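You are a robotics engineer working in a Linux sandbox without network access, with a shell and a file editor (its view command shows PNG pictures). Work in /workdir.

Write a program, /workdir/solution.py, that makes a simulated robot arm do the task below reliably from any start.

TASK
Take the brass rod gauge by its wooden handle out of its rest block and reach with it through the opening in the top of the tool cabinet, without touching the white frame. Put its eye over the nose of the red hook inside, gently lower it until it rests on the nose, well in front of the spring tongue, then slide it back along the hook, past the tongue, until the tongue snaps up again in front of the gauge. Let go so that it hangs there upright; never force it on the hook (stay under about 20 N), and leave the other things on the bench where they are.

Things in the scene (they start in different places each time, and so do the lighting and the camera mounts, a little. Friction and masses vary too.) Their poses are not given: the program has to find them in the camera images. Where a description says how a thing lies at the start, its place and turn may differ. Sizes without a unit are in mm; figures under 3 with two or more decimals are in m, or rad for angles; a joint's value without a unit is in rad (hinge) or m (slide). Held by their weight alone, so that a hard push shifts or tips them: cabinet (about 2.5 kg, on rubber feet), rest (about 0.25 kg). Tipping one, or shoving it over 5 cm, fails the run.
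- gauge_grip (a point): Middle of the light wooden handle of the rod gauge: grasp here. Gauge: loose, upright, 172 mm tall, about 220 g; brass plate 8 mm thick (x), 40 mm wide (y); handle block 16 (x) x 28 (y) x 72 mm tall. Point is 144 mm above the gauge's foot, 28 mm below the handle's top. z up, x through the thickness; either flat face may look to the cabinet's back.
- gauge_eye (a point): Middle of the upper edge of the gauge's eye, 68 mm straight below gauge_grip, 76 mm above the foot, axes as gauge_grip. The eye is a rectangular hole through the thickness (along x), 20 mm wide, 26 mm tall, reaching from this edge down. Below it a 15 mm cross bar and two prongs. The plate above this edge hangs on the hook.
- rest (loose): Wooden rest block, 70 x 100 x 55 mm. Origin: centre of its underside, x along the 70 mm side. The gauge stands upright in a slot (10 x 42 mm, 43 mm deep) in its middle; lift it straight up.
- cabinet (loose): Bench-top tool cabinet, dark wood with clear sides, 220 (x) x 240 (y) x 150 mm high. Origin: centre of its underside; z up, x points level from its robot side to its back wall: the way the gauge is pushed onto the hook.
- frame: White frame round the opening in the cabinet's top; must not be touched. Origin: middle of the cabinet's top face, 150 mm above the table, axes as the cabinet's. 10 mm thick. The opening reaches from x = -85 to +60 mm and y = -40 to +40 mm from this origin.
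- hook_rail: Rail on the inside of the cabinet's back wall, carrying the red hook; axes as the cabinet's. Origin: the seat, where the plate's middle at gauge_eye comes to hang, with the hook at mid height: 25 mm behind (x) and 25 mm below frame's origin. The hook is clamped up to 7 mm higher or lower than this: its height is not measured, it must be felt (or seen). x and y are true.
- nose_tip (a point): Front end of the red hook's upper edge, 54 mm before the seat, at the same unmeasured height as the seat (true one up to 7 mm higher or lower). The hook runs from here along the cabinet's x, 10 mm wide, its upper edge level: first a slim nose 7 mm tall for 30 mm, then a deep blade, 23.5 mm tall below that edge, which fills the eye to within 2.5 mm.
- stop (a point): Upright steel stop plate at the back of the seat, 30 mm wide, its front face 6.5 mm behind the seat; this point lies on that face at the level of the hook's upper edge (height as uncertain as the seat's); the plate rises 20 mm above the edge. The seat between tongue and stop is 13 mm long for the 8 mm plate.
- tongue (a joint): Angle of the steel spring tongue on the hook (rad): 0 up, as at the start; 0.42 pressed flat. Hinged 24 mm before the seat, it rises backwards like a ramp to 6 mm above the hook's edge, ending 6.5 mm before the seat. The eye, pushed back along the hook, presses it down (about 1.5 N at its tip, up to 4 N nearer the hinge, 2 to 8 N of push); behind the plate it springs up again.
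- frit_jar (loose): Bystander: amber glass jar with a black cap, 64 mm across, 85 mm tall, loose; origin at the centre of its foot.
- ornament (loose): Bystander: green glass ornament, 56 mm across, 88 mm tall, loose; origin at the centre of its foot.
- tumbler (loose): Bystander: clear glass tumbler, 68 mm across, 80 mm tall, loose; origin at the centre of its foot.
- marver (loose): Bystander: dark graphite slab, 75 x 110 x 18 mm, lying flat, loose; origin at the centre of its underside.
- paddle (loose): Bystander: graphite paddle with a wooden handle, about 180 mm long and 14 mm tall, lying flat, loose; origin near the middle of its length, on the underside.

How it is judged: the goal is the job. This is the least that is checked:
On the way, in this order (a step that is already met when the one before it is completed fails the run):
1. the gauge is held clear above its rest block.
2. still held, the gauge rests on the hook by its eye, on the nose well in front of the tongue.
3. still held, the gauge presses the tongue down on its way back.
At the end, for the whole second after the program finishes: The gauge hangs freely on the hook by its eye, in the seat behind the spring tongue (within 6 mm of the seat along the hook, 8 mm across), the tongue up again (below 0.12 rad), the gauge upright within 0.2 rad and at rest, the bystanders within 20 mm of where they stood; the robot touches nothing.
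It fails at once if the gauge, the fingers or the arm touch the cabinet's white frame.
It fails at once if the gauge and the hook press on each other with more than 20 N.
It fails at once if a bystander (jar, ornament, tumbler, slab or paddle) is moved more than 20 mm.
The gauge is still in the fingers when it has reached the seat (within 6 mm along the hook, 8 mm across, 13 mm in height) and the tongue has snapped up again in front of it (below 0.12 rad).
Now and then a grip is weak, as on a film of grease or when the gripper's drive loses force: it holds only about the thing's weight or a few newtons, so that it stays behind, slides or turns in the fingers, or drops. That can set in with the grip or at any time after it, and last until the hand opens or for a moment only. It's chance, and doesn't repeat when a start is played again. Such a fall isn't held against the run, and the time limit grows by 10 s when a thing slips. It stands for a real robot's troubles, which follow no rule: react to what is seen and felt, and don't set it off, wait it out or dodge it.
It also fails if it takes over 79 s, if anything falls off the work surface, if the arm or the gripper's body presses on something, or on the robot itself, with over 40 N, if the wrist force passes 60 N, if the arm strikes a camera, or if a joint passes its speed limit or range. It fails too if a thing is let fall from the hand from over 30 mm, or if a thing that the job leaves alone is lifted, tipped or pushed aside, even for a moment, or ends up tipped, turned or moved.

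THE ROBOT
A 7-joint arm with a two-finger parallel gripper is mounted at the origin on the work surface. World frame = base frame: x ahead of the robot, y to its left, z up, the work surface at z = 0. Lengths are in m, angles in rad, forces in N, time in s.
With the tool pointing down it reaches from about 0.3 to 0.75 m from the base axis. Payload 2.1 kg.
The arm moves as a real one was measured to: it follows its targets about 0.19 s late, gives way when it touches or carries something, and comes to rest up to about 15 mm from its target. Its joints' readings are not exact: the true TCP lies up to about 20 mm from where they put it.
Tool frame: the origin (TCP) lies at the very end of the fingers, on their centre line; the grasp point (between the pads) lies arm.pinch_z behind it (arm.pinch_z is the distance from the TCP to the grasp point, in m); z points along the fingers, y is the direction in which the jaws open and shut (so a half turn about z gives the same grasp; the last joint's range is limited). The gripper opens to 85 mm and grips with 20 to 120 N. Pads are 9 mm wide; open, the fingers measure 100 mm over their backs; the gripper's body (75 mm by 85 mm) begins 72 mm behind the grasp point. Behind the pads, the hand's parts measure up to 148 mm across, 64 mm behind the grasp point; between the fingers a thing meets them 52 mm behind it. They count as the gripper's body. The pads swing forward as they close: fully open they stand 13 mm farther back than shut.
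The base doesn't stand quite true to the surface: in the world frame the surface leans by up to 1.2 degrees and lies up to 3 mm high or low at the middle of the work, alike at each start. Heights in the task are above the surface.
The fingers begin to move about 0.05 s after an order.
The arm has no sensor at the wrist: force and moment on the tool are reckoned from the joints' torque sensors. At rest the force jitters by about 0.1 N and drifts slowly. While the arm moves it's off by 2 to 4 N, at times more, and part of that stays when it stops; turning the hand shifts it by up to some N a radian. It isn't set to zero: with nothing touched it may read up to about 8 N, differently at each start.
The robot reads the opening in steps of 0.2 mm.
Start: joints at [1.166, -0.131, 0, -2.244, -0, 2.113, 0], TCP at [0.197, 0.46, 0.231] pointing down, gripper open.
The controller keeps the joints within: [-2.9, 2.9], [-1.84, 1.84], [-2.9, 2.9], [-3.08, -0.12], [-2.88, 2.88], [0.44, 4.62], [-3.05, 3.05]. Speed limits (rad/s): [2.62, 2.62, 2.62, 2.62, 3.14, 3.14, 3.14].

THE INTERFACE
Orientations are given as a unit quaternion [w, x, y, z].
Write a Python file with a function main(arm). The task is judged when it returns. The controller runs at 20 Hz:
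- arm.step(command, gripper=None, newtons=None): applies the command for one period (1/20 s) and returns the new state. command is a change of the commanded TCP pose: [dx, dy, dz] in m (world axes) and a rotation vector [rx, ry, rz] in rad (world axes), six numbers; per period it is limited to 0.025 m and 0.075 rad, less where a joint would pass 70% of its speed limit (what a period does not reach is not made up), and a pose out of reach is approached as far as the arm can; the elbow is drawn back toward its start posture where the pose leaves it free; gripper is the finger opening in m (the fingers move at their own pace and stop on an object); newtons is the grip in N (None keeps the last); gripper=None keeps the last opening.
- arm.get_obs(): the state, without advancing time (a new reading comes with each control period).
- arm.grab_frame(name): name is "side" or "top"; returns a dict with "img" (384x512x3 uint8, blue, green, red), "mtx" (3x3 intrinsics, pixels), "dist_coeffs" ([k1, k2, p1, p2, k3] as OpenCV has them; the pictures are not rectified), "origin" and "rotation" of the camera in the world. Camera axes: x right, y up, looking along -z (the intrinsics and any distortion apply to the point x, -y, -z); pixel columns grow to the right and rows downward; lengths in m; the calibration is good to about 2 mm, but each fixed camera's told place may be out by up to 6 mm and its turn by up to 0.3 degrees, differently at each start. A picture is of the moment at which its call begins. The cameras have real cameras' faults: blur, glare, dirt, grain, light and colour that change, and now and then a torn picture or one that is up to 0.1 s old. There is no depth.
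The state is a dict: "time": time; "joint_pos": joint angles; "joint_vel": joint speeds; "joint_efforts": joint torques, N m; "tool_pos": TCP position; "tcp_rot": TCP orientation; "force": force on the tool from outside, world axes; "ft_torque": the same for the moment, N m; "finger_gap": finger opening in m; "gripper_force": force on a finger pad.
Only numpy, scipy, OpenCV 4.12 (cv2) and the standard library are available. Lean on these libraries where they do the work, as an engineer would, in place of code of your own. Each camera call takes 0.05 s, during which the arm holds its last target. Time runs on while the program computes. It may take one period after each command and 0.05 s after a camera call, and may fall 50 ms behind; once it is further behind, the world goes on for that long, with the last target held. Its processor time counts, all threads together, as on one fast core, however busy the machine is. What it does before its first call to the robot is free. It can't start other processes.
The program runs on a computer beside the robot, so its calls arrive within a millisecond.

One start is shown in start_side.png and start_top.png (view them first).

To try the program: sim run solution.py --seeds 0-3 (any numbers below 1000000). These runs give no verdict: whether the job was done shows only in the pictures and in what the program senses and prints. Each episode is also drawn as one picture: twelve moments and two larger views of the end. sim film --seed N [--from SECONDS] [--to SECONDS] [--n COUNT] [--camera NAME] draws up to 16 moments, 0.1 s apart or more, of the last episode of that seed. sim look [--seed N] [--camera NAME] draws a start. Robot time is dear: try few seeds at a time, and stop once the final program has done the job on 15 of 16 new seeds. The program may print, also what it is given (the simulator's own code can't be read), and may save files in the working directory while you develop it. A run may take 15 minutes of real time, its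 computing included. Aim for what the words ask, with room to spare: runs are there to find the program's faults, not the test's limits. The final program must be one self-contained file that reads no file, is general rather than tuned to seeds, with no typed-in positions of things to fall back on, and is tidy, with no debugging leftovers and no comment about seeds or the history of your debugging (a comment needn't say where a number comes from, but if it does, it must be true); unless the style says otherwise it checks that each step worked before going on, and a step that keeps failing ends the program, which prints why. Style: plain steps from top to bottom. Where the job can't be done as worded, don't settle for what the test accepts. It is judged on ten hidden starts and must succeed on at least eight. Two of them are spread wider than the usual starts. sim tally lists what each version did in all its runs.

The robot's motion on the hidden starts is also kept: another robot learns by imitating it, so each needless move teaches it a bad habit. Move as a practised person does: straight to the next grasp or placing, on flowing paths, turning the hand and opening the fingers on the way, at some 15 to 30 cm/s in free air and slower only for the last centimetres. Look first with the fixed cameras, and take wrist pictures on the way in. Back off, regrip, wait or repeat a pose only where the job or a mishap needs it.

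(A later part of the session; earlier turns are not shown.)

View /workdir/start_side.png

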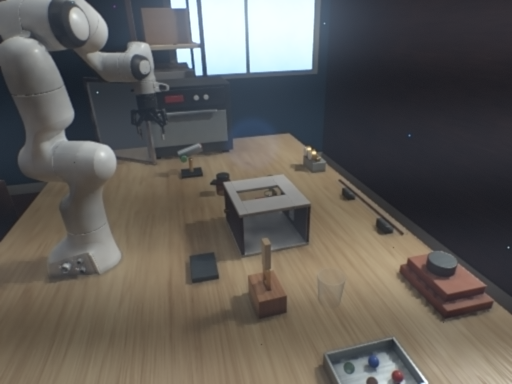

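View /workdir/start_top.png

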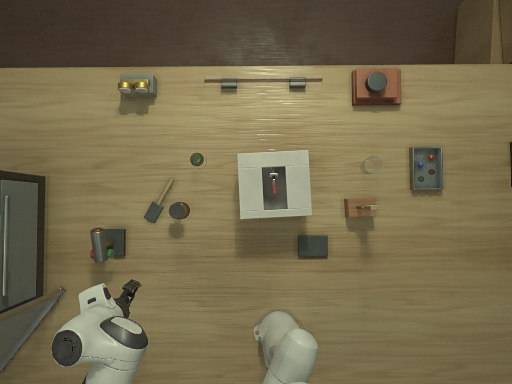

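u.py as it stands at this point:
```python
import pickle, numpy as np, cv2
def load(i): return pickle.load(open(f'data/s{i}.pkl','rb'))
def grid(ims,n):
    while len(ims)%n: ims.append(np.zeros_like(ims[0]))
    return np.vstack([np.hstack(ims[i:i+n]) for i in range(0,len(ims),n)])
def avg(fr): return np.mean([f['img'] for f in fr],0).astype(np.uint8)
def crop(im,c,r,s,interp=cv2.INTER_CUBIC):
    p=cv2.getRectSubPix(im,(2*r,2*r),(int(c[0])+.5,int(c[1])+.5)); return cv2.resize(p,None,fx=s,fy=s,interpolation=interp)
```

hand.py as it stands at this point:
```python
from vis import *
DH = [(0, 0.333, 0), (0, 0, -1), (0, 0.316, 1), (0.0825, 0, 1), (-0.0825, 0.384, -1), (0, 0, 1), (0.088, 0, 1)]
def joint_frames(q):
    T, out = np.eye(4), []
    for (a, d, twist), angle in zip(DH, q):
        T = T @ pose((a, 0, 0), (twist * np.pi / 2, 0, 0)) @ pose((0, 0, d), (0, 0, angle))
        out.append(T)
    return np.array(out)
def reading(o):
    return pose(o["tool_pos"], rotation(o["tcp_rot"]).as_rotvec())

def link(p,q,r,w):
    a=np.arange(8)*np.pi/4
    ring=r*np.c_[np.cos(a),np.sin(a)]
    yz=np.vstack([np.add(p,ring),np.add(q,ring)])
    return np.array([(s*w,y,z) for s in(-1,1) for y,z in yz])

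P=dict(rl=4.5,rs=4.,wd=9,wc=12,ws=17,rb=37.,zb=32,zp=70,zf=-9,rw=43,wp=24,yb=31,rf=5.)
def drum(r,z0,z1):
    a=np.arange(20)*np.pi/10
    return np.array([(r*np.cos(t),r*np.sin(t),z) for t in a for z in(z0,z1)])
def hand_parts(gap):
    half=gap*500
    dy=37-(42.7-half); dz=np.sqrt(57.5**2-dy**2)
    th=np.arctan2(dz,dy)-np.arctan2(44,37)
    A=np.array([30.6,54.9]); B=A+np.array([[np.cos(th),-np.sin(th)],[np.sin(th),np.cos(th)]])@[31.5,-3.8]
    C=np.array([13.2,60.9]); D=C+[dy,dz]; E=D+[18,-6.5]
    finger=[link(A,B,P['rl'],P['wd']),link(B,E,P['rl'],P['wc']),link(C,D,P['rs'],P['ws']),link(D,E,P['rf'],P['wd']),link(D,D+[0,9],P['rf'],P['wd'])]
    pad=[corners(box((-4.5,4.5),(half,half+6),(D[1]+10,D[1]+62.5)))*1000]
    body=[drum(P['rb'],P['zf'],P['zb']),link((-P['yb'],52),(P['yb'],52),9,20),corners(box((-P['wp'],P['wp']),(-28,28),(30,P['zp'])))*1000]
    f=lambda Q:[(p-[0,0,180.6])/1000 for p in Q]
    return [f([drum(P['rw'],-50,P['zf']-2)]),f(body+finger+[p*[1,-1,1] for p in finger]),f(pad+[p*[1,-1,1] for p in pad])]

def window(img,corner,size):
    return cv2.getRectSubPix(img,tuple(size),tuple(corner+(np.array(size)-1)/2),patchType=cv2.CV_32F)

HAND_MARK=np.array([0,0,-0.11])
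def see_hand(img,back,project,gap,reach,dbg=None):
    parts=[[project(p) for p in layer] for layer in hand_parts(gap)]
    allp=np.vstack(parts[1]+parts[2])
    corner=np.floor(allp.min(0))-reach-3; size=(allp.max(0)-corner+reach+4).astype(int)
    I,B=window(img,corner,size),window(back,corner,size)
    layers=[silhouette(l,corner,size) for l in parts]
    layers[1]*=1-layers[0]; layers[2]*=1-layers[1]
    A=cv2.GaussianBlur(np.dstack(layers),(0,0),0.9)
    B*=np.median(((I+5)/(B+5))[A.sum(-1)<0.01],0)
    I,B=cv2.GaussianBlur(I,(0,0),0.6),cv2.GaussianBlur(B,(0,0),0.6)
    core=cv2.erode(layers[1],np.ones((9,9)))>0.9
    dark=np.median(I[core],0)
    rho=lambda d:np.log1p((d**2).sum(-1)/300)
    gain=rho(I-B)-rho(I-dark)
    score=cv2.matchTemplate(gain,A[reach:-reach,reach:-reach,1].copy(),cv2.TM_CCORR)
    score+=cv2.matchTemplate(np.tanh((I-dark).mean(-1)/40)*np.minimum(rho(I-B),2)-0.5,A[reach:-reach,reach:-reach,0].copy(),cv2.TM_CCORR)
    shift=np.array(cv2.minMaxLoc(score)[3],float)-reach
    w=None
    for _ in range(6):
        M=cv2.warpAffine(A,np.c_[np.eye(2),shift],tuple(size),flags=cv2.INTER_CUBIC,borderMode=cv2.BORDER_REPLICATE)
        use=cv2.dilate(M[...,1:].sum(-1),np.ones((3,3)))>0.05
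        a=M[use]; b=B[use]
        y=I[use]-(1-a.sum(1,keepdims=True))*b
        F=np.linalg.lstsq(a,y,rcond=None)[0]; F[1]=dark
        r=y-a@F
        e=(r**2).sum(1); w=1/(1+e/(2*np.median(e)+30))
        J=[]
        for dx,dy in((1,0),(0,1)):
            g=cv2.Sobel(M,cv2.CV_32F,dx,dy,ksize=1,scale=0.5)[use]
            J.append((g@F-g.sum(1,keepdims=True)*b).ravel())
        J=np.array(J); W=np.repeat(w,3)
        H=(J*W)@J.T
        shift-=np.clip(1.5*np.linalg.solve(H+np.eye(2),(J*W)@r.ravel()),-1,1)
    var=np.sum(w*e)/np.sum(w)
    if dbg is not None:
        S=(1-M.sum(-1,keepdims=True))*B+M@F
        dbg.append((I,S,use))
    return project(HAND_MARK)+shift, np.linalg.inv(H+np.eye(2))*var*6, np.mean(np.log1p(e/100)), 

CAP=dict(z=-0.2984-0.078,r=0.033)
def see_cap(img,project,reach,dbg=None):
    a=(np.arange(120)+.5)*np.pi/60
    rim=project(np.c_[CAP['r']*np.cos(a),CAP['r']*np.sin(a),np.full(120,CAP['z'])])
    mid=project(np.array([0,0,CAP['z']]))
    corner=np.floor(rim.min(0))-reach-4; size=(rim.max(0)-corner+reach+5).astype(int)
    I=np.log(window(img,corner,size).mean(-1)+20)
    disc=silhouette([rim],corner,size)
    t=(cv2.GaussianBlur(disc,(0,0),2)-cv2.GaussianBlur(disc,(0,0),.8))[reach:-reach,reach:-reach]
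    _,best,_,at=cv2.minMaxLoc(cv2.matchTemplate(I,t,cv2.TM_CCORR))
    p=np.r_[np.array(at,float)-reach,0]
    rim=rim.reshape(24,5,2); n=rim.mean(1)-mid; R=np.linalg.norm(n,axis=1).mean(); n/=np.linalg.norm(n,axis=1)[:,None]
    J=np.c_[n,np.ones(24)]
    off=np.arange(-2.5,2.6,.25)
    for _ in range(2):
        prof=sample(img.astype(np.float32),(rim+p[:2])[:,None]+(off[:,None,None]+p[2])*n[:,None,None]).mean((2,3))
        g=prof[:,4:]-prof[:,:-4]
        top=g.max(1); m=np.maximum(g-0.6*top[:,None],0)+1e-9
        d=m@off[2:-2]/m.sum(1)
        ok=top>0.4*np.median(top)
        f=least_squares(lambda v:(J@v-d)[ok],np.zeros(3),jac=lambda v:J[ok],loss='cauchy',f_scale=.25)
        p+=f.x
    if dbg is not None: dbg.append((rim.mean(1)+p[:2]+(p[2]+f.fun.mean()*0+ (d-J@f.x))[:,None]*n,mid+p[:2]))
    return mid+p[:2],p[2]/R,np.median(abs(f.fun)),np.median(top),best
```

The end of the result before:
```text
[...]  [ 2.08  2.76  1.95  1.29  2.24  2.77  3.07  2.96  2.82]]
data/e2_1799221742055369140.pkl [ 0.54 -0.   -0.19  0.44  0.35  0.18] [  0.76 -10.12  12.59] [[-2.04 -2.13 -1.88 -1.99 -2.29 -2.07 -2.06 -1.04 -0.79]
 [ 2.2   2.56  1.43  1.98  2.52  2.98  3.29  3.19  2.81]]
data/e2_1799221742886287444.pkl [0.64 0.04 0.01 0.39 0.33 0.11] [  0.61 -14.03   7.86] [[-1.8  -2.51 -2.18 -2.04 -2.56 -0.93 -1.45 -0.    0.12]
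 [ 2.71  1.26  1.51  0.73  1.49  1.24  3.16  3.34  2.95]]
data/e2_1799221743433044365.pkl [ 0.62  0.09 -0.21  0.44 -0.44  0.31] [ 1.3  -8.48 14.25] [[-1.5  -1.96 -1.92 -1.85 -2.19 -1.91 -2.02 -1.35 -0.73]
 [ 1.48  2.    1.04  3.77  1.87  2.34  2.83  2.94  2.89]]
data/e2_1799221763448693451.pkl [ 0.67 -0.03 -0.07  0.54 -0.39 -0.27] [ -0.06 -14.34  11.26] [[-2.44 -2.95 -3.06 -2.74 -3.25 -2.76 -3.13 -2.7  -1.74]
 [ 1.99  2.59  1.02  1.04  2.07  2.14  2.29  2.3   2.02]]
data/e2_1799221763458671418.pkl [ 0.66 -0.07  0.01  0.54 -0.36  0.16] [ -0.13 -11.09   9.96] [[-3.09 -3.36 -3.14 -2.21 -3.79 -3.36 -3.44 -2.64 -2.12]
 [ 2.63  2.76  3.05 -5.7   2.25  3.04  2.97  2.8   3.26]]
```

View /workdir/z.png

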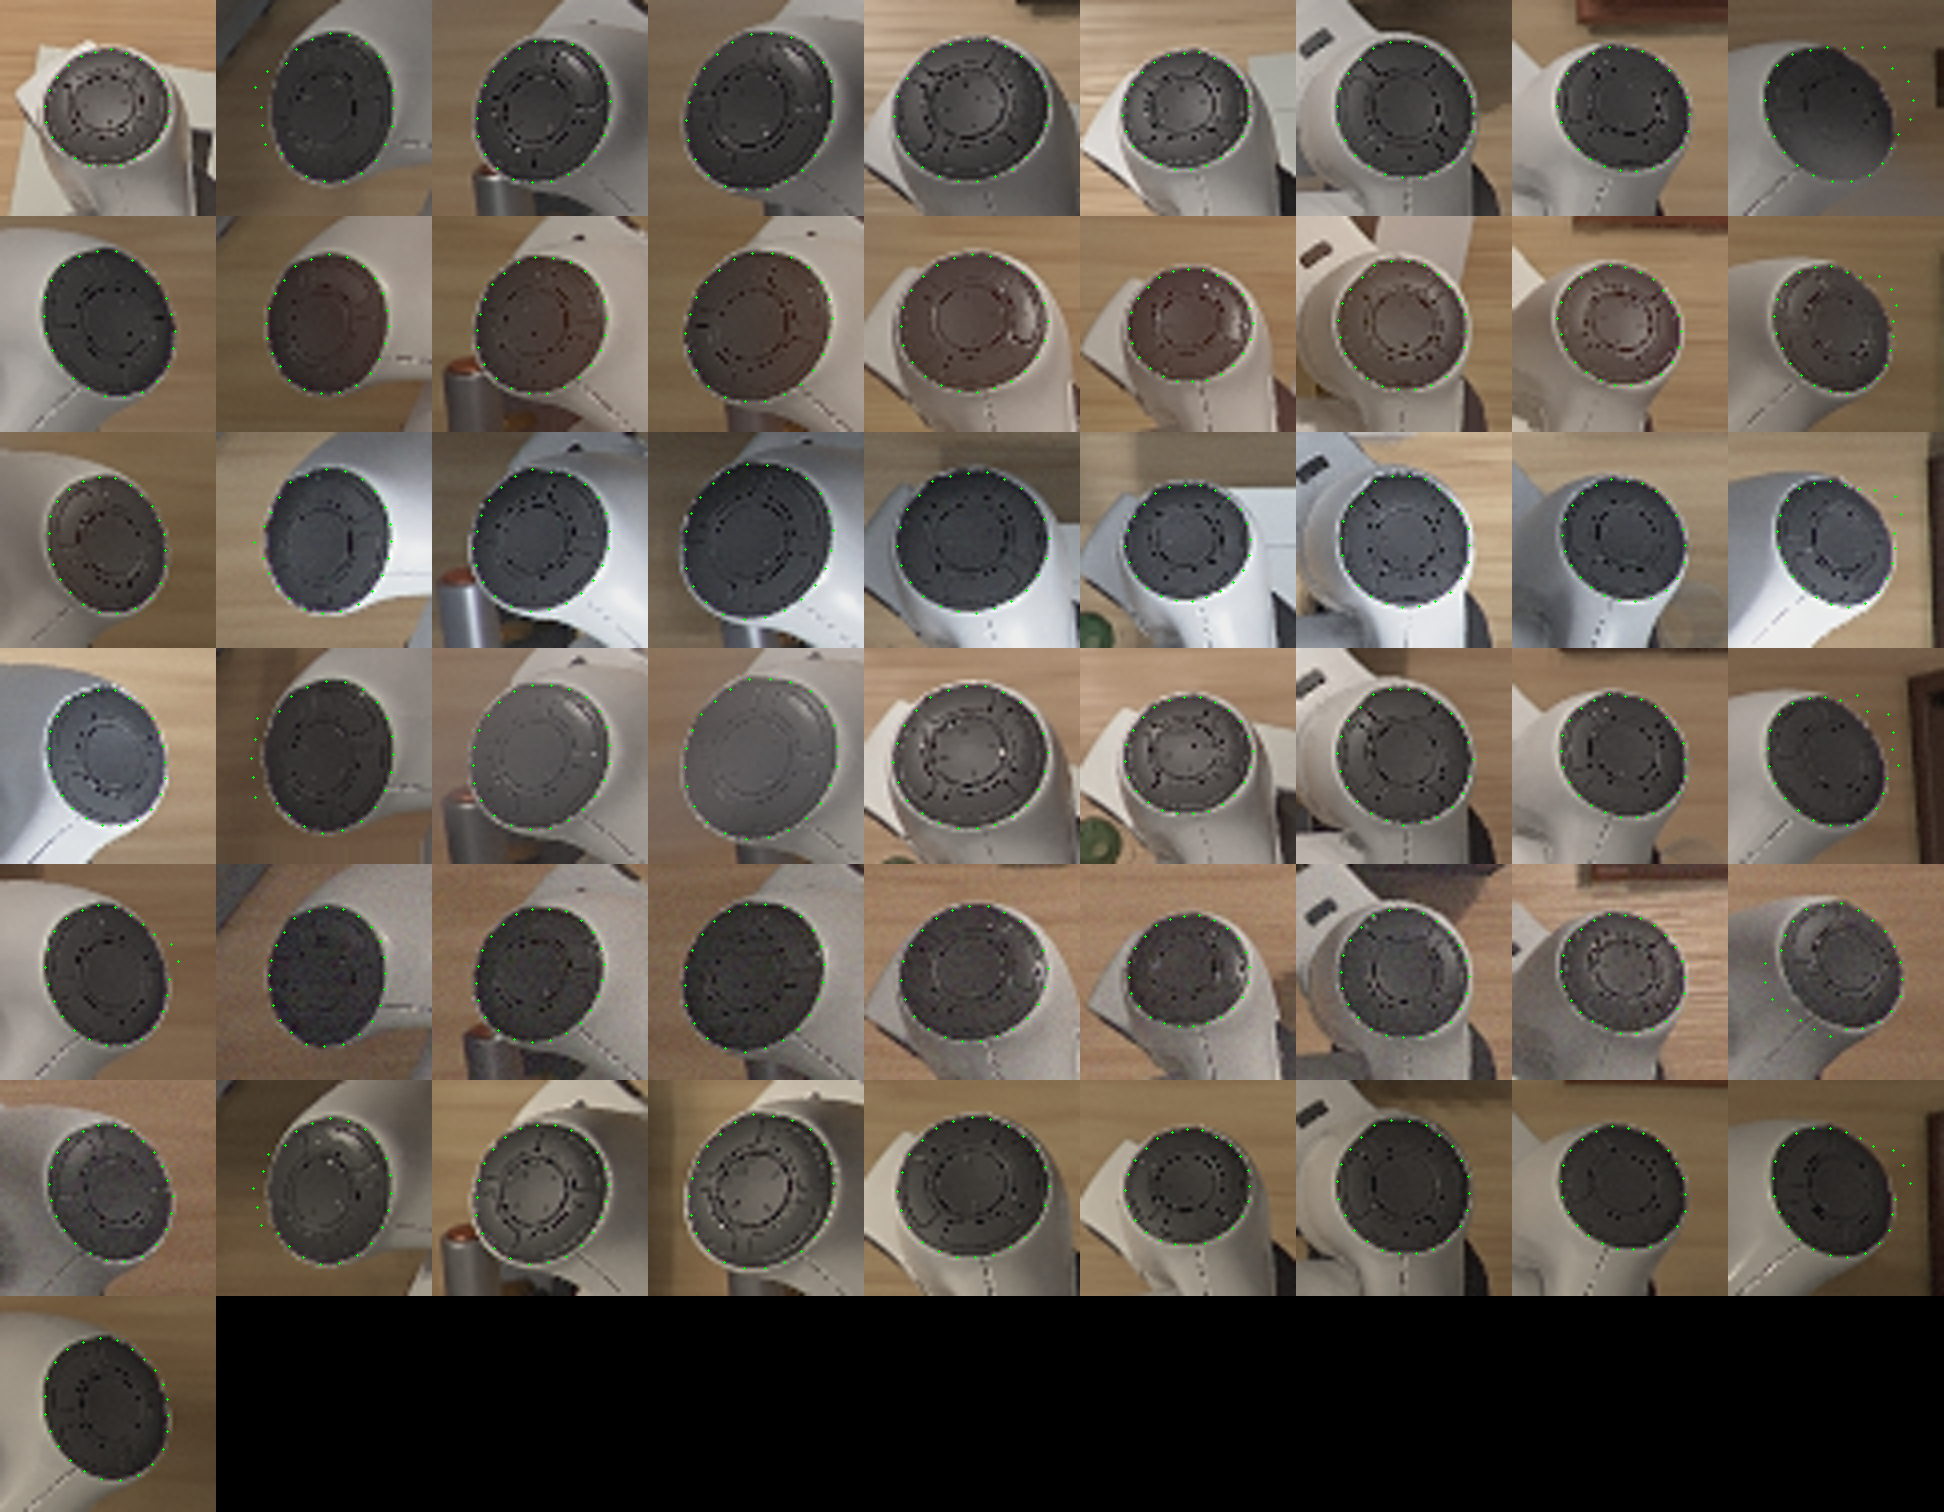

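```bash
cd /workdir; cat > t4.py <<'E'
from u import *
from hand import *
import sys
from scipy.sparse import lil_matrix
np.set_printoptions(precision=2,suppress=True,linewidth=200)
runs=pickle.load(open('data/runs.pk','rb'))
so,ss=float(sys.argv[1]),float(sys.argv[2])
nS=len(SIGMA); nR=nS+7; nG=7+7+7+1
pre=[]
for sc,M in runs:
    pre.append([ (joint_frames(o['joint_pos']),reading(o)) for n,o,z in M])
def true(Fr,T,dq):
    ax=Fr[:,:3,2]; 
    return pose(T[:3,3]+dq@np.cross(ax,T[:3,3]-Fr[:,:3,3]),dq@ax)@pose((0,0,0))@np.block([[T[:3,:3],np.zeros((3,1))],[np.zeros((1,3)),1]])
def run_res(i,g,v,split=False):
    sc,M=runs[i]; x=sc.x+v[:nS]; out=[];parts=[]
    for (n,o,z),(Fr,T) in zip(M,pre[i]):
        dq=g[7:14]+v[nS:]+g[14:21]*o['joint_efforts']
        Tt=true(Fr,T,dq)
        if n=='side':
            r=(sc.project(n,apply(Tt,HAND_MARK+[0,0,g[21]]),x)-z); out.append(r/.25); parts.append(r)
        else:
            C=Tt@pose((0,0,0),(0,0,-o['joint_pos'][6]))@pose((g[0],g[1],-.3764+g[2]),(g[3],g[4],0))
            E=sc.eye(n,x); cam=sc.cams[n]
            d=np.c_[(z-cam.mtx[:2,2])/cam.mtx[0,0],np.ones(len(z))]@E[:3,:3].T
            Ci=np.linalg.inv(C); e=apply(Ci,E[:3,3]); d=d@Ci[:3,:3].T
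            p=e+d*(-e[2]/d[:,2:]); 
            r=(np.hypot(p[:,0]/(.033+g[5]),p[:,1]/(.033+g[6]))-1)*.033/.002
            out.append(r/.5); parts.append(r)
    if split: return parts
    r=np.concatenate(out); r=np.sign(r)*np.sqrt(2.*np.log1p(r*r/2))
    Lc=np.linalg.cholesky(np.linalg.inv(sc.cov)).T
    return np.r_[r,Lc@v[:nS],v[nS:]/so,(x[AT['table']]-[.0008,-.0115,.0125])/.001]
sg=np.r_[.02,.001,.02,.005,.5,.01,.01,[.015]*7,[ss]*7,.002]
def f(p): return np.concatenate([run_res(i,p[:nG],p[nG+i*nR:nG+(i+1)*nR]) for i in range(len(runs))]+[p[:nG]/sg])
p=np.zeros(nG+nR*len(runs))
lens=[len(run_res(i,p[:nG],p[nG:nG+nR])) for i in range(len(runs))]
for it in range(12):
    r=f(p); J=np.zeros((len(r),len(p)))
    for j in range(nG):
        q=p.copy();q[j]+=1e-7;J[:,j]=(f(q)-r)/1e-7
    for j in range(nR):
        q=p.copy();q[nG+j::nR]+=1e-7;d=(f(q)-r)/1e-7;a=0
        for i,l in enumerate(lens): J[a:a+l,nG+i*nR+j]=d[a:a+l];a+=l
    p-=np.linalg.lstsq(J,r,rcond=None)[0]
print('cost',r@r,'cap',p[:7]*1000,'\noff',p[7:14]*1000,'sag',p[14:21]*1e3,'dz',p[21]*1000)
print('sd',np.sqrt(np.diag(np.linalg.inv(J.T@J)))[:nG]*1000)
for i in range(len(runs)):
    v=p[nG+i*nR:nG+(i+1)*nR]; P_=run_res(i,p[:nG],v,True)
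    print(v[nS:]*1000,((runs[i][0].x+v[:nS])[11:23]*1000).round(1))
    if len(sys.argv)>3: print(np.array([q for q in P_ if len(q)==2]).T,np.array([np.median(abs(q)) for q in P_ if len(q)>2]))
E
export OMP_NUM_THREADS=1; (python3 t4.py 1e-5 1e-8 >o1 & python3 t4.py .003 1e-8 v >o2 & python3 t4.py 1e-5 3e-4 >o3 & python3 t4.py .002 3e-4 v >o4; wait); cat o1 o2 o3 o4
```

```text
cost 30696.39708758735 cap [    0.3     -0.13   -11.66    -4.58 -3209.56    -5.8     -3.08] 
off [-10.63  19.71  31.94  -1.23 -11.62  31.14 -74.76] sag [-0.  0.  0. -0.  0.  0. -0.] dz 1.4637230290965135
sd [  1.7    0.95   2.13   4.88 257.2    0.33   0.67   6.19   2.93   6.77   4.92   7.47   9.04   9.4    0.     0.     0.     0.     0.     0.     0.     1.58]
[ 0.  0.  0. -0.  0. -0.  0.] [ 23.7  21.9   4.9   7.   10.6  -0.7   3.8   1.3 -16.   -5.  -13.    3.6]
[-0.  0. -0. -0.  0.  0. -0.] [ -6.8  -3.7  -2.    1.5  -4.  -20.6   6.7  -3.5   8.4  -1.5  -1.5  -4.5]
[ 0. -0.  0.  0. -0.  0. -0.] [-1.8 -8.8  2.2 -2.9 -1.5  4.4  0.7  4.6  7.6  0.4  4.8 -1.1]
[-0. -0. -0.  0.  0.  0.  0.] [-5.9 -3.9  6.4  0.3  1.2 -1.7  0.5 -2.2  7.9 -0.9  8.4  0.3]
[ 0.  0.  0. -0. -0.  0. -0.] [-0.2 -0.6 -2.9 -4.1 -2.4  6.7  0.6  0.1  0.4  2.3 -2.9  4.5]
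[ 0. -0.  0. -0. -0.  0. -0.] [ 1.8 -3.2 -1.2 -6.   3.4  4.1 -2.5 -2.2 -0.5  0.9  4.8 -0.7]
[-0. -0. -0.  0.  0.  0.  0.] [ -1.6 -14.8  -4.9  -2.2  -0.3   2.8   8.8   4.5   2.3  -1.4  -2.6  -2.9]
[ 0.  0.  0. -0. -0. -0. -0.] [12.3 -6.4  1.6  3.   3.8  8.8  2.4  1.6 -3.9  2.9  4.4  5.5]
cost 2397.6915049405875 cap [   2.73   -0.38   10.64    3.31 -250.35    1.62    0.73] 
off [-0.33  5.67  5.6  -3.15 12.52 38.92  4.45] sag [ 0.  0. -0.  0.  0. -0. -0.] dz 7.348575339367641
sd [ 1.12  0.84  1.18  3.93  9.61  0.12  0.06  1.67  1.54  2.28  2.1   4.33  7.84 14.3   0.    0.    0.    0.    0.    0.    0.    1.11]
[-2.18 -2.5  -0.59  7.16 -1.51  0.16 -0.2 ] [ 2.1 -0.   0.4 -2.3  5.   7.8  2.1 -3.9  6.2 -1.3 -6.8  1.8]
[[ 2.49  3.78  3.2   2.9   5.42  5.62  5.58]
 [-1.63 -2.4  -2.8  -1.54 -0.91 -1.1  -1.65]] [0.49 1.25 1.43 1.01 2.55 3.17 3.23]
[ 1.15  0.67  0.83 -2.72  0.11  0.29  0.12] [-1.6 -2.4 -1.2 -1.1  0.1  2.2  2.1  0.4  3.6 -1.2  2.2  1.9]
[[ 1.53  2.45  2.38  2.53  3.24  2.95  2.94]
 [-0.39 -0.05 -0.12  0.09 -0.63  0.36  0.35]] [0.52 0.26 0.26 0.28 0.18 0.12 0.13]
[-0.07 -1.04 -0.68 -0.78 -0.01 -1.25 -0.04] [-1.2 -0.4  1.1  1.   0.1 -1.1 -0.2  4.9  3.   0.9  2.4 -1.4]
[[ 1.79  2.26  2.22  2.14  2.93  3.54  3.71  4.45  3.77]
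 [ 0.14 -0.41  0.55  1.52  0.29 -0.29 -0.05  1.04  0.51]] [0.42 0.2  0.17 0.13 0.15 0.27 0.13 0.34 0.27]
[-0.41 -0.92  0.17 -1.4   1.39 -1.22  0.13] [-2.6  1.4 -0.1  0.3  0.  -3.6 -0.8  0.2  3.6  1.4  5.4  0.6]
[[ 2.    2.59  2.38  3.21  3.2   4.    4.31  4.97  4.44]
 [ 0.01 -0.22  1.07  0.9   0.07 -0.38 -0.06  1.22  0.81]] [0.37 0.19 0.2  0.14 0.23 0.2  0.21 0.33 0.29]
[-0.33  1.46  0.04  0.43 -0.27  1.81  0.12] [ 0.4  2.3  3.2  1.7 -3.3  2.3  2.  -1.2  0.9  1.5 -1.6  3.2]
[[ 1.63  2.86  2.53  3.15  3.43  2.89  3.71  3.94  3.53]
 [-0.47  0.96  0.87  1.92  0.9   1.19 -0.14  1.04  0.66]] [0.44 0.23 0.12 0.19 0.24 0.33 0.18 0.38 0.26]
[-0.28  0.5   0.2  -0.61 -0.75  0.83 -0.02] [ 2.7  3.8  3.1 -1.4  3.4 -0.4  0.5 -0.5  0.   2.1  0.8 -2.9]
[[ 1.96  2.8   2.81  3.32  3.31  4.21  4.32  5.16  4.76]
 [ 0.13 -0.19  0.96 -1.32  0.22 -0.29 -0.04  1.1   0.24]] [0.46 0.14 0.17 0.15 0.16 0.26 0.24 0.4  0.31]
[ 0.17  1.48  0.53 -1.18  2.08  0.82  0.19] [-0.6 -1.1 -6.1  1.9  1.3  3.4  1.8  6.1 -2.3 -0.9 -3.7 -1.6]
[[ 2.37  3.11  3.28  3.37  3.54  4.27  4.42  5.35  4.97]
 [ 0.23 -0.21  1.59  1.9   0.42  0.12  0.57  1.34  0.9 ]] [0.29 0.16 0.13 0.13 0.18 0.27 0.15 0.33 0.19]
[ 1.94  0.59 -0.26 -1.01 -0.54  0.12 -0.12] [ 5.3 -1.5 -2.4  1.8  2.2  1.3  1.8  0.7  1.1  4.5 -1.5  2.6]
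[[ 2.33  2.89  2.67  2.21  3.6   4.34  4.35  5.    4.78]
 [ 0.18 -0.02 -0.09  8.84  0.46 -0.26  0.18  1.37  0.47]] [0.39 0.16 0.18 0.15 0.22 0.29 0.18 0.32 0.33]
cost 29109.875605933674 cap [  -28.23    -3.56   -64.66     5.07 -4141.9    144.58     2.95] 
off [  4.59 -16.26   2.67 -11.3   41.91   5.29 211.74] sag [-0.05 -0.56  0.32 -0.43  0.07 -0.15 -0.06] dz -3.0510872399779436
sd [1.7  0.92 2.59 4.99 8.19 1.78 0.66 7.   5.73 7.43 5.93 5.54 7.63 8.57 0.27 0.09 0.27 0.23 0.3  0.3  0.3  1.5 ]
[-0.  0. -0.  0. -0. -0. -0.] [  2.5  20.3   3.9   0.7   5.2   1.2  -6.8  -2.8   5.   -2.5 -13.2   0.8]
[-0. -0. -0. -0.  0.  0.  0.] [-3.2 -8.3 -2.4 -0.7  0.1  2.2  4.9 -1.3  5.8 -1.4  4.7  0.6]
[ 0. -0.  0.  0. -0.  0.  0.] [ 0.5 -8.9 -0.5 -9.2  1.3  5.  -2.2  5.8  3.5 -0.4  2.3 -2.6]
[-0.  0. -0. -0.  0. -0.  0.] [-1.8  7.5  0.3  3.9  4.2 -6.2  1.8 -0.2  0.8 -0.9  2.7  2. ]
[ 0.  0.  0. -0.  0. -0.  0.] [-0.1  5.2 -0.8 -0.   2.1  0.8 -0.7 -0.9 -4.1  0.3 -2.2  3.6]
[ 0. -0.  0.  0. -0.  0.  0.] [ 4.7 -1.2  2.9 -5.8  4.6 -1.1  0.5 -0.4 -2.3  0.5  1.2 -5.8]
[-0. -0. -0.  0.  0. -0.  0.] [-0.7 -1.  -1.3  1.8  1.4  0.5  3.4  6.8  0.  -1.6 -5.3 -2.8]
[ 0. -0.  0. -0. -0.  0.  0.] [-0.7 -4.4 -2.9 -1.4  5.4  6.8 -2.9  1.3  2.9  4.7  1.   2.9]
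cost 2291.6948126061634 cap [  -4.76   -0.76    5.44    7.61 -239.59    1.27    0.5 ] 
off [-3.86 22.94  7.53  6.92  7.21 29.98  5.26] sag [ 0.41  0.28 -0.27 -0.2   0.16  0.12 -0.01] dz 6.026763598599853
sd [ 1.5   0.85  1.42  4.02 10.48  0.13  0.07  1.59  2.54  2.29  4.37  4.43  8.49 14.44  0.15  0.04  0.14  0.17  0.29  0.29  0.3   1.18]
[-2.51  0.85 -1.49 -0.74  0.34 -0.12  0.04] [ 4.7  0.5 -2.   0.8  7.6  5.7  7.2 -1.9  1.8 -0.4 -7.8  1.3]
[[ 2.41  3.    2.41  2.31  3.37  3.29  3.24]
 [ 0.37 -0.39 -0.9   0.55  1.76  1.16  0.61]] [0.81 0.3  0.25 0.39 0.37 0.29 0.17]
[ 0.95  0.15  0.66 -0.9  -0.16 -0.07  0.02] [-1.7 -0.1 -1.  -2.   1.   2.5  0.5  0.9  3.  -1.5  1.2  1.6]
[[ 2.84  3.87  3.76  4.    4.5   4.19  4.1 ]
 [-0.39  0.05 -0.03  0.24 -0.65  0.25  0.21]] [0.69 0.31 0.25 0.41 0.21 0.27 0.32]
[-0.29 -0.79 -0.32  0.41 -0.15 -0.52 -0.03] [-1.3  2.6  1.7  0.7  0.8 -1.6 -1.8  5.2  2.9  0.4  1.1 -2.2]
[[ 3.09  3.55  3.56  3.38  4.13  4.86  4.87  5.49  4.9 ]
 [ 0.16 -0.37  0.56  1.47  0.05 -0.02 -0.03  1.01  1.01]] [0.74 0.42 0.41 0.21 0.24 0.13 0.4  0.62 0.49]
[ 0.19 -1.03 -0.2   0.3   0.69 -0.46  0.06] [-2.3  4.4  0.6 -0.   0.2 -3.9 -3.   0.7  3.4  1.1  4.6  0.2]
[[ 3.33  3.95  3.8   4.57  4.5   5.41  5.59  6.17  5.7 ]
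 [-0.04 -0.25  0.99  0.8  -0.18 -0.16 -0.11  1.15  1.25]] [0.61 0.32 0.35 0.19 0.22 0.12 0.39 0.57 0.51]
[-0.16  0.63  0.03  0.7  -0.37  0.75  0.02] [ 0.3  5.7  4.2  1.6 -2.5  1.8  0.2 -1.   0.6  1.  -2.6  3.1]
[[ 2.82  4.    3.71  4.19  4.45  4.04  4.65  4.72  4.46]
 [-0.32  1.12  0.96  1.94  0.76  1.57 -0.05  1.01  1.27]] [0.64 0.31 0.31 0.22 0.1  0.24 0.32 0.66 0.59]
[ 0.15  0.04  0.35  0.32 -0.51  0.4  -0.02] [ 2.7  7.   3.8 -1.4  3.8 -1.2 -2.  -0.5 -0.6  1.4  0.2 -3.7]
[[ 3.25  4.05  4.13  4.52  4.46  5.54  5.47  6.28  6.02]
 [ 0.16 -0.12  0.98 -1.3   0.05  0.04  0.07  1.15  0.83]] [0.72 0.37 0.36 0.18 0.19 0.2  0.29 0.7  0.52]
[0.26 0.8  0.48 0.09 0.67 0.61 0.07] [-0.6  2.2 -5.5  2.1  1.7  2.7 -0.4  6.3 -2.9 -1.2 -4.4 -2.2]
[[ 3.71  4.41  4.64  4.61  4.75  5.61  5.57  6.35  6.09]
 [ 0.27 -0.15  1.63  1.88  0.25  0.42  0.6   1.17  1.4 ]] [0.65 0.33 0.42 0.29 0.13 0.15 0.42 0.57 0.46]
[ 1.35 -0.25  0.62 -0.06 -0.38 -0.06 -0.06] [ 5.   1.8 -1.8  1.8  3.1  0.8 -0.6  1.7  0.3  4.4 -2.1  1.9]
[[ 3.67  4.18  4.01  3.41  4.78  5.71  5.53  6.14  6.04]
 [ 0.17 -0.01 -0.09  8.75  0.18 -0.08  0.07  1.02  0.73]] [0.77 0.38 0.39 0.2  0.18 0.19 0.35 0.66 0.5 ]
```

```bash
cd /workdir; python3 - <<'E'
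s=open('t4.py').read()
s=s.replace("r=np.concatenate(out); r=np.sign(r)*np.sqrt(2.*np.log1p(r*r/2))","r=np.concatenate(out)\n    if REW: W[i]=1/np.sqrt(1+(r/SC)**2)\n    r=r*W[i]")
s=s.replace("p=np.zeros(nG+nR*len(runs))","p=np.zeros(nG+nR*len(runs));p[4]=-.25;p[2]=.005;W={};REW=True;SC=50")
s=s.replace("    r=f(p); J=","    SC=max(1.5,30*.6**it);REW=True;r=f(p);REW=False; J=")
open('t4.py','w').write(s)
E
export OMP_NUM_THREADS=1; (python3 t4.py 1e-5 1e-8 >o1 & python3 t4.py .003 1e-8 v >o2 & python3 t4.py 1e-5 3e-4 >o3 & python3 t4.py .002 3e-4 v >o4; wait); cat o1 o2 o3 o4
```

```text
cost 524.2514739765821 cap [   0.01    0.09    6.55    2.16 -194.81    1.55    0.81] 
off [-0.25  4.82  7.08 -6.33 16.16 -8.19  3.21] sag [ 0.  0. -0. -0.  0. -0. -0.] dz 2.0026102786376736
sd [ 0.77  0.74  0.81  3.62  5.89  0.1   0.05  1.13  0.88  1.34  1.45  3.18  3.36 13.77  0.    0.    0.    0.    0.    0.    0.    0.61]
[-0. -0. -0.  0. -0.  0.  0.] [ 3.2 -4.2 -1.8 -1.2  6.1  2.   8.4 -3.3  3.9 -0.7 -8.  -2. ]
[ 0.  0.  0. -0. -0. -0.  0.] [-0.7 -2.8 -0.7 -0.5  0.2  4.4  2.6  0.5  3.2 -1.4  3.1  1.9]
[-0. -0. -0.  0. -0.  0. -0.] [-1.4 -1.3  2.8  0.7 -0.1 -1.5 -0.2  1.6  5.  -2.5  2.9 -2.2]
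[-0. -0. -0. -0.  0. -0.  0.] [-2.5  1.5  1.1  1.8 -0.5 -3.7  0.7 -1.7  5.2 -0.5  5.5  1.3]
[0. 0. 0. 0. 0. 0. 0.] [ 0.3  1.7  4.9  1.5 -3.3  2.6 -1.5 -2.6  1.1  0.2  1.5  4.4]
[-0.  0. -0. -0. -0. -0. -0.] [ 3.2  4.3  4.4  0.4  2.6  0.1  1.2 -3.1  1.6  0.   1.6 -2.9]
[ 0.  0.  0. -0.  0. -0.  0.] [ 0.5  0.5 -5.5  5.   0.2  4.2  2.1  4.6 -0.6 -2.1 -1.9 -0.5]
[ 0.  0.  0. -0. -0. -0. -0.] [ 6.7 -0.6 -1.4  4.3  1.4  3.5  0.7 -1.9  2.3  2.   1.4  3.3]
cost 503.2153430426773 cap [   0.3     0.14    6.73    2.18 -196.69    1.55    0.81] 
off [-0.24  4.49  6.94 -6.64 15.79 -6.4   3.27] sag [ 0.  0. -0. -0.  0. -0. -0.] dz 2.145396718921473
sd [ 0.77  0.74  0.83  3.62  5.92  0.1   0.05  1.56  1.4   1.73  1.81  3.35  3.53 13.76  0.    0.    0.    0.    0.    0.    0.    0.61]
[-4.34  1.69 -0.28  1.69 -1.77  5.09 -0.07] [ 5.3 -4.3 -2.2 -0.7  6.1  6.4  7.5 -2.4  3.7 -0.3 -5.9  0.4]
[[ 0.03  0.35 -0.26 -0.43 -0.26 -0.25 -0.2 ]
 [-0.07 -0.65 -1.12  0.19  1.07  0.55  0.15]] [0.23 0.1  0.16 0.08 0.1  0.2  0.13]
[ 0.76 -0.76  1.32 -1.52 -0.15 -0.41  0.13] [-1.8 -2.6 -0.6 -0.6  0.4  2.5  2.7  0.3  3.6 -1.5  2.5  1.1]
[[-0.05 -0.06 -0.14 -0.1   0.21  0.04  0.05]
 [-0.38 -0.07 -0.16 -0.03 -0.95  0.06  0.08]] [0.21 0.12 0.11 0.23 0.1  0.11 0.12]
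[-0.05 -0.74 -0.65  0.56 -0.67 -0.28 -0.12] [-0.9 -0.9  2.2  1.3 -0.2 -0.8 -0.5  1.4  4.4 -2.4  3.4 -1.7]
[[ 0.    0.   -0.06 -0.67  0.19  0.08  0.02  0.01 -0.12]
 [ 0.02 -0.58  0.26  1.25  0.06 -0.46 -0.31  0.41 -0.12]] [0.11 0.08 0.09 0.12 0.12 0.13 0.13 0.19 0.12]
[-0.38 -1.21  0.08 -0.8   1.6  -2.4   0.12] [-2.2  1.4  1.2  1.5 -0.3 -2.9 -0.2 -1.7  4.9 -0.4  6.3  0.9]
[[ 0.04  0.06 -0.19  0.01  0.11  0.11  0.13 -0.09  0.01]
 [ 0.16 -0.18  0.99  0.72 -0.06 -0.49 -0.4   0.24  0.  ]] [0.13 0.06 0.11 0.1  0.12 0.1  0.12 0.15 0.12]
[0.91 0.73 0.33 1.92 0.96 2.25 0.16] [ 0.1  2.2  3.9  2.3 -3.6  1.7  0.9 -3.7  1.2 -0.4 -0.2  4.6]
[[-0.31  0.39 -0.01  0.07  0.53 -0.52  0.02 -0.2   0.02]
 [-0.24  1.    0.82  1.7   0.67  1.07 -0.64 -0.14 -0.11]] [0.09 0.11 0.13 0.12 0.11 0.16 0.13 0.23 0.09]
[-0.04 -0.14 -0.09 -0.31 -0.56 -0.88 -0.06] [ 3.2  4.2  4.4  0.3  2.7  0.3  1.  -3.   1.6 -0.   1.9 -2.8]
[[-0.17  0.12  0.1  -0.01  0.08  0.13 -0.02 -0.11  0.1 ]
 [ 0.3  -0.14  0.89 -1.46  0.13 -0.31 -0.28  0.26 -0.43]] [0.11 0.08 0.11 0.08 0.1  0.15 0.1  0.16 0.11]
[ 0.76  0.1   0.09 -0.98  2.49 -2.2   0.17] [ 0.1 -0.1 -4.9  4.3  0.5  3.9  2.2  4.8 -0.4 -2.2 -2.2 -1.2]
[[ 0.01  0.2   0.32 -0.21  0.11 -0.01 -0.07  0.03  0.18]
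 [ 0.41 -0.19  1.49  1.63  0.21 -0.04  0.05  0.02 -0.07]] [0.1  0.07 0.11 0.14 0.14 0.12 0.12 0.23 0.09]
[ 2.36  0.49 -0.52 -0.83 -1.27 -1.42 -0.2 ] [ 5.6 -1.2 -0.9  3.6  1.6  1.6  1.6 -1.9  3.4  1.9  0.4  2.3]
[[ 0.01  0.09 -0.15 -1.16  0.29  0.2   0.02 -0.12  0.17]
 [ 0.18 -0.07 -0.28  8.64  0.33 -0.36 -0.04  0.66 -0.2 ]] [0.11 0.12 0.07 0.12 0.12 0.15 0.09 0.16 0.13]
cost 521.9710581951246 cap [  -0.79    0.11    5.68    2.29 -191.81    1.52    0.79] 
off [ -1.2    6.83   8.46  -4.35  16.32 -10.38   3.03] sag [ 0.22  0.04 -0.18 -0.07  0.03 -0.19  0.  ] dz 1.6035934040555537
sd [ 1.02  0.74  0.98  3.63  6.24  0.11  0.06  1.26  1.67  1.55  3.49  3.2   4.06 13.8   0.14  0.03  0.13  0.15  0.29  0.28  0.3   0.64]
[-0. -0. -0.  0. -0.  0. -0.] [ 3.1 -4.  -1.8 -1.3  6.3  2.   8.2 -3.2  3.8 -0.7 -8.1 -2.2]
[ 0.  0.  0. -0. -0. -0.  0.] [-0.7 -2.7 -0.7 -0.7  0.2  4.3  2.4  0.5  3.4 -1.5  3.   1.8]
[-0. -0. -0.  0. -0.  0. -0.] [-1.4 -1.1  2.9  0.6 -0.1 -1.6 -0.5  1.7  5.1 -2.5  2.8 -2.4]
[-0. -0. -0. -0.  0. -0.  0.] [-2.2  1.7  1.2  1.6 -0.8 -3.7  0.3 -1.6  5.4 -0.5  5.5  1.2]
[0. 0. 0. 0. 0. 0. 0.] [ 0.4  2.   4.9  1.4 -3.3  2.4 -1.8 -2.7  1.3 -0.   1.3  4.3]
[-0.  0. -0. -0. -0. -0. -0.] [ 3.4  4.5  4.4  0.2  2.4 -0.   0.8 -3.2  1.7 -0.2  1.5 -2.9]
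[ 0.  0.  0. -0.  0. -0.  0.] [ 0.6  0.8 -5.4  4.9  0.   4.   1.8  4.4 -0.5 -2.2 -1.9 -0.9]
[ 0.  0.  0. -0. -0. -0. -0.] [ 6.8 -0.4 -1.4  4.1  1.4  3.3  0.4 -1.9  2.4  2.   1.3  3.2]
cost 507.85547777887996 cap [  -0.55    0.13    5.83    2.35 -193.29    1.53    0.79] 
off [-1.13  6.52  8.3  -4.13 16.09 -9.    3.09] sag [ 0.21  0.04 -0.19 -0.09  0.04 -0.19  0.  ] dz 1.7007340267841176
sd [ 1.03  0.74  0.98  3.63  6.26  0.11  0.06  1.46  1.83  1.72  3.61  3.28  4.13 13.8   0.14  0.03  0.13  0.15  0.29  0.28  0.3   0.64]
[-2.73  0.86 -0.91  1.14 -0.97  2.81 -0.03] [ 4.8 -4.1 -2.1 -1.   6.2  5.3  7.2 -2.5  3.6 -0.3 -6.3 -0.5]
[[ 0.01  0.27 -0.33 -0.49 -0.41 -0.4  -0.35]
 [-0.02 -0.62 -1.14  0.2   1.07  0.47  0.1 ]] [0.24 0.11 0.16 0.08 0.08 0.2  0.14]
[ 0.59 -0.45  1.04 -1.04 -0.1  -0.25  0.05] [-1.5 -2.5 -0.6 -0.8  0.4  2.9  2.5  0.4  3.7 -1.6  2.5  1.2]
[[-0.05 -0.01 -0.12 -0.07  0.19  0.04  0.03]
 [-0.36 -0.04 -0.15  0.   -0.95  0.02  0.07]] [0.18 0.12 0.13 0.23 0.08 0.12 0.12]
[-0.2  -0.6  -0.41  0.57 -0.42 -0.08 -0.06] [-0.9 -0.7  2.4  1.1 -0.3 -1.  -0.7  1.5  4.6 -2.5  3.2 -2. ]
[[-0.    0.01 -0.04 -0.69  0.16  0.08 -0.01  0.01 -0.1 ]
 [ 0.07 -0.54  0.28  1.25  0.03 -0.43 -0.34  0.31 -0.12]] [0.11 0.1  0.09 0.12 0.13 0.14 0.15 0.21 0.12]
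[-0.22 -0.89 -0.13 -0.52  1.07 -1.41  0.06] [-2.   1.7  1.2  1.5 -0.7 -3.1 -0.4 -1.7  5.1 -0.4  6.1  1. ]
[[ 0.05  0.1  -0.14  0.03  0.11  0.13  0.13 -0.08  0.  ]
 [ 0.19 -0.16  0.99  0.72 -0.1  -0.45 -0.44  0.18  0.05]] [0.12 0.06 0.1  0.11 0.12 0.1  0.14 0.16 0.14]
[0.76 0.45 0.33 1.46 0.5  1.38 0.07] [ 0.2  2.3  4.2  1.9 -3.6  1.6  0.  -3.6  1.3 -0.4  0.   4.4]
[[-0.29  0.41  0.03  0.06  0.49 -0.53 -0.03 -0.24  0.01]
 [-0.17  1.07  0.88  1.75  0.68  1.14 -0.63 -0.2  -0.06]] [0.1  0.09 0.12 0.11 0.12 0.17 0.12 0.24 0.09]
[-0.06 -0.05 -0.06 -0.25 -0.35 -0.48 -0.03] [ 3.4  4.4  4.5  0.2  2.4  0.2  0.7 -3.1  1.7 -0.1  1.7 -2.9]
[[-0.17  0.14  0.12 -0.02  0.07  0.14 -0.03 -0.1   0.12]
 [ 0.34 -0.1   0.91 -1.44  0.1  -0.26 -0.29  0.21 -0.36]] [0.12 0.09 0.12 0.1  0.11 0.16 0.11 0.17 0.11]
[ 0.38  0.32  0.23 -0.73  1.32 -1.28  0.08] [ 0.3  0.2 -5.   4.3  0.2  3.8  1.8  4.7 -0.2 -2.2 -2.1 -1.3]
[[ 0.03  0.24  0.37 -0.18  0.13  0.02 -0.06  0.03  0.15]
 [ 0.42 -0.18  1.48  1.62  0.17 -0.    0.04 -0.03 -0.02]] [0.12 0.08 0.1  0.14 0.14 0.13 0.11 0.23 0.09]
[ 1.46  0.49  0.05 -0.7  -0.76 -0.86 -0.1 ] [ 6.  -0.8 -0.9  3.6  1.4  1.8  1.2 -1.9  3.3  1.8  0.5  2.4]
[[ 0.01  0.1  -0.14 -1.2   0.27  0.21  0.   -0.11  0.19]
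 [ 0.21 -0.05 -0.26  8.63  0.28 -0.34 -0.1   0.52 -0.21]] [0.13 0.13 0.09 0.14 0.12 0.17 0.09 0.17 0.12]
```

```bash
cd /workdir; cat > t5.py <<'E'
from u import *
from hand import *
import glob
np.set_printoptions(precision=1,suppress=True,linewidth=200)
def jac(o):
    F=joint_frames(o['joint_pos']); ax=F[:,:3,2]
    return np.vstack([np.cross(ax,o['tool_pos']-F[:,:3,3]).T,ax.T])
for f in sorted(glob.glob('data/e[12]*.pkl'))[:6]:
  fr,x,log,shots=pickle.load(open(f,'rb'))
  for width in (.002,):
    A=[];b=[];s=np.zeros(7);qp=log[0][2]['joint_pos']
    V=np.array([o['joint_vel'] for _,_,o in log]); acc=np.gradient(V,.05,axis=0)
    for (cp,cq,o),a in zip(log,acc):
        J=jac(o); e=np.r_[cp-o['tool_pos'],(Rotation.from_quat(cq)*rotation(o['tcp_rot']).inv()).as_rotvec()]
        dq=o['joint_pos']-qp;qp=o['joint_pos']; s=s+(np.sign(dq)-s)*(1-np.exp(-abs(dq)/width))
        Wt=np.array([1,1,1,.3,.3,.3])[:,None]
        A.append(Wt*np.hstack([J*o['joint_vel'],J*s,J*a,J]));b.append(Wt[:,0]*e)
    A=np.vstack(A);b=np.concatenate(b)
    p=np.linalg.solve(A.T@A+1e-4*np.eye(28),A.T@b)
    print(width,(p*1000).reshape(4,7),(A@p-b).reshape(-1,6).std(0)*1000)
print(np.array([o['joint_pos'] for _,_,o in log[::20]])*57.3)
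E
python3 t5.py
```

```text
0.002 [[163.6 218.4 172.7 222.2 418.5 250.  187.8]
 [  2.3   1.2   0.6   0.1   6.4   7.5  10.2]
 [ 22.4  20.9  17.6  15.2  16.7  18.7  17.5]
 [ 15.2   3.4 -16.3  11.7  -2.1  -5.8  -3.6]] [3.  1.9 1.6 1.9 2.5 1.2]
0.002 [[192.  211.9 181.1 219.6 229.3 248.9 193.5]
 [ -3.1   3.5   0.7   2.4   7.8  10.8   6.2]
 [ 19.5  22.3  17.9  16.2  17.8  19.4  17.2]
 [-10.2  -0.3   5.4   6.9   2.2  -3.9 -10. ]] [2.7 2.1 1.9 1.4 2.3 0.7]
0.002 [[167.4 226.1 193.5 226.6 186.1 251.4 184.4]
 [ -3.6  -0.5  -1.4  -0.4  10.2   6.1  11.4]
 [ 18.3  23.9  14.1  20.7  13.6  19.7  14.8]
 [ -8.4  -4.5   2.7  -0.8  -2.4   2.2  -3.2]] [3.4 2.5 3.4 3.  3.7 1.5]
0.002 [[167.5 226.  193.1 226.9 188.2 251.8 184.4]
 [ -3.6  -0.4  -1.3  -0.6   9.9   6.   11.2]
 [ 18.3  23.9  14.2  20.6  13.8  19.8  14.8]
 [ -9.2  -4.6   3.4  -0.8  -2.4   2.2  -3.2]] [3.4 2.5 3.5 3.  3.7 1.5]
0.002 [[168.4 226.1 192.2 226.7 182.8 251.2 184.6]
 [ -3.7  -0.5  -1.4  -0.5  10.5   6.1  11.4]
 [ 18.4  23.8  14.3  20.6  13.8  19.6  14.8]
 [ -7.9  -4.4   2.1  -0.7  -2.4   2.2  -3.1]] [3.4 2.5 3.5 3.  3.7 1.5]
0.002 [[167.4 226.1 192.  226.6 185.1 251.9 184.2]
 [ -3.5  -0.5  -1.2  -0.4  10.3   6.1  11.3]
 [ 18.5  23.9  14.4  20.6  13.3  19.9  14.7]
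 [ -8.1  -4.6   2.4  -0.9  -2.3   2.3  -3.4]] [3.4 2.5 3.5 3.  3.7 1.5]
[[  66.8   -7.5   -0.  -128.7    0.   121.1    0. ]
 [  60.4   -6.1   -7.8 -125.5   -0.1  120.4  -23.8]
 [  50.4    3.4  -12.  -112.1    0.   116.2  -50.8]
 [  47.4    2.6   -8.9 -104.1    0.   107.4  -50.8]
 [  36.8    4.   -10.9 -102.4    0.1  107.   -68.5]
 [  24.1   13.7  -11.8  -89.8    2.5  103.6  -88.9]
 [  21.1   18.3   -8.3 -100.3    2.5  116.9  -88.9]
 [  16.5    7.3   -7.6 -114.     1.7  119.3  -84.5]
 [   9.1  -15.3   -8.8 -136.7   -1.5  120.   -77.5]
 [   0.4    4.6  -11.4 -114.7    0.6  120.2  -89.1]
 [  -5.5   15.7   -9.7 -100.     2.4  115.9  -94.3]
 [ -24.3   18.9  -10.4  -92.5    2.9  111.5 -123.2]
 [ -27.1   16.2   -8.2  -96.6    2.8  111.  -125.8]
 [ -28.   -15.5   -5.1 -133.8   -0.1  116.5 -123.2]]
```

```bash
cd /workdir; python3 - <<'E'
s=open('hand.py').read()
s=s.replace("rf=5.)","rf=5.,zw=-11,tp=6,wt=4.5,zd=52,rd=9,wb=20,blur=.9)").replace("P['zf']-2)","P['zw'])").replace("(half,half+6)","(half,half+P['tp'])").replace("(-4.5,4.5)","(-P['wt'],P['wt'])")
s=s.replace("link((-P['yb'],52),(P['yb'],52),9,20)","link((-P['yb'],P['zd']),(P['yb'],P['zd']),P['rd'],P['wb'])").replace("(0,0),0.9)","(0,0),P['blur'])").replace("P['zf'],P['zb']","-16,P['zb']")
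open('hand.py','w').write(s)
E
cat > t6.py <<'E'
from u import *
from hand import *
import glob
from multiprocessing import Pool
cv2.setNumThreads(1)
np.set_printoptions(precision=2,suppress=True,linewidth=200)
D=[]
OFF=np.array([-0.25,4.8,7.1,-6.3,16.2,-8.2,0])/1000
for f in sorted(glob.glob('data/e2*.pkl')):
    fr,x,log,shots=pickle.load(open(f,'rb'))
    sc,imgs=survey(fr)
    for k,(n,o,fm) in enumerate(shots):
        if n=='side' and k>1: D.append((sc,imgs['side'],fm['img'],joint_frames(o['joint_pos']+OFF)[-1]@pose((0,0,.2984)),o['finger_gap']))
def cost(Q):
    P.update(Q);c=0;S=[]
    for sc,back,img,T,gap in D:
        pr=lambda p:sc.project('side',apply(T,p),sc.x);dbg=[]
        uv,_,_=see_hand(img,back,pr,gap,4,dbg); I,Sy,use=dbg[0]
        m=uv-pr(HAND_MARK);S.append(m)
        e=np.log1p(((I-Sy)**2).sum(-1)/400)
        c+=e[14:].sum()
    return c/len(D),np.array(S).reshape(6,-1,2)
if __name__=='__main__':
  Q=dict(P);best,S=cost(Q);print(best,(S-np.median(S,1,keepdims=True)).std((0,1)))
  with Pool(4) as pool:
    for it in range(2):
      for k in Q:
        if k in('zf',):continue
        st={'blur':.1,'rl':.5,'rs':.5,'rf':.5,'rb':.5}.get(k,1.2)
        c=[dict(Q,**{k:Q[k]+m*st}) for m in(-2,-1,1,2)]
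        R=pool.map(cost,c);i=np.argmin([r[0] for r in R])
        if R[i][0]<best-.3: best,S=R[i];Q=c[i]
      print(best,{k:round(v,1) for k,v in Q.items()},(S-np.median(S,1,keepdims=True)).std((0,1)));print(S[...,1])
E
OMP_NUM_THREADS=1 python3 t6.py
```

```text
2208.3577 [0.34 0.92]
2066.7913 {'rl': 4.5, 'rs': 4.5, 'wd': 6.6, 'wc': 12, 'ws': 17, 'rb': 36.0, 'zb': 34.4, 'zp': 72.4, 'zf': -9, 'rw': 40.6, 'wp': 26.4, 'yb': 28.6, 'rf': 4.5, 'zw': -13.4, 'tp': 8.4, 'wt': 2.1, 'zd': 54.4, 'rd': 9, 'wb': 18.8, 'blur': 1.0} [0.35 0.81]
[[ 1.24  0.71 -0.07  0.81  1.14  1.6   2.13  1.6 ]
 [ 1.17 -0.08  0.61  1.07  1.54  1.97  2.28  1.76]
 [ 0.13 -0.33 -0.59  0.04  0.12  1.77  2.17  1.61]
 [ 0.53 -0.54  1.31  0.33  0.98  1.3   1.81  1.65]
 [ 0.87  0.06 -0.23  0.6   0.86  0.93  1.34  1.04]
 [ 1.41  1.17 -1.15  0.87  1.52  1.54  1.85  1.98]]
1945.4108 {'rl': 4.5, 'rs': 4.5, 'wd': 6.6, 'wc': 12, 'ws': 15.8, 'rb': 35.0, 'zb': 36.8, 'zp': 74.8, 'zf': -9, 'rw': 38.2, 'wp': 28.8, 'yb': 28.6, 'rf': 4.5, 'zw': -15.8, 'tp': 8.4, 'wt': -0.3, 'zd': 54.4, 'rd': 10.2, 'wb': 16.4, 'blur': 1.0} [0.34 0.69]
[[ 1.33  0.49  0.76  0.93  1.1   1.56  2.22  1.66]
 [ 1.2   0.12  1.06  1.09  1.48  1.92  2.25  1.73]
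 [ 0.58  0.29  0.04  0.71  0.28  1.5   2.18  1.24]
 [ 0.57 -0.19  1.25  0.41  0.96  1.26  1.95  1.58]
 [ 1.12  0.7   0.62  0.74  0.76  0.86  1.27  1.02]
 [ 1.58  1.63 -1.49  0.95  1.35  1.46  1.84  2.01]]
```

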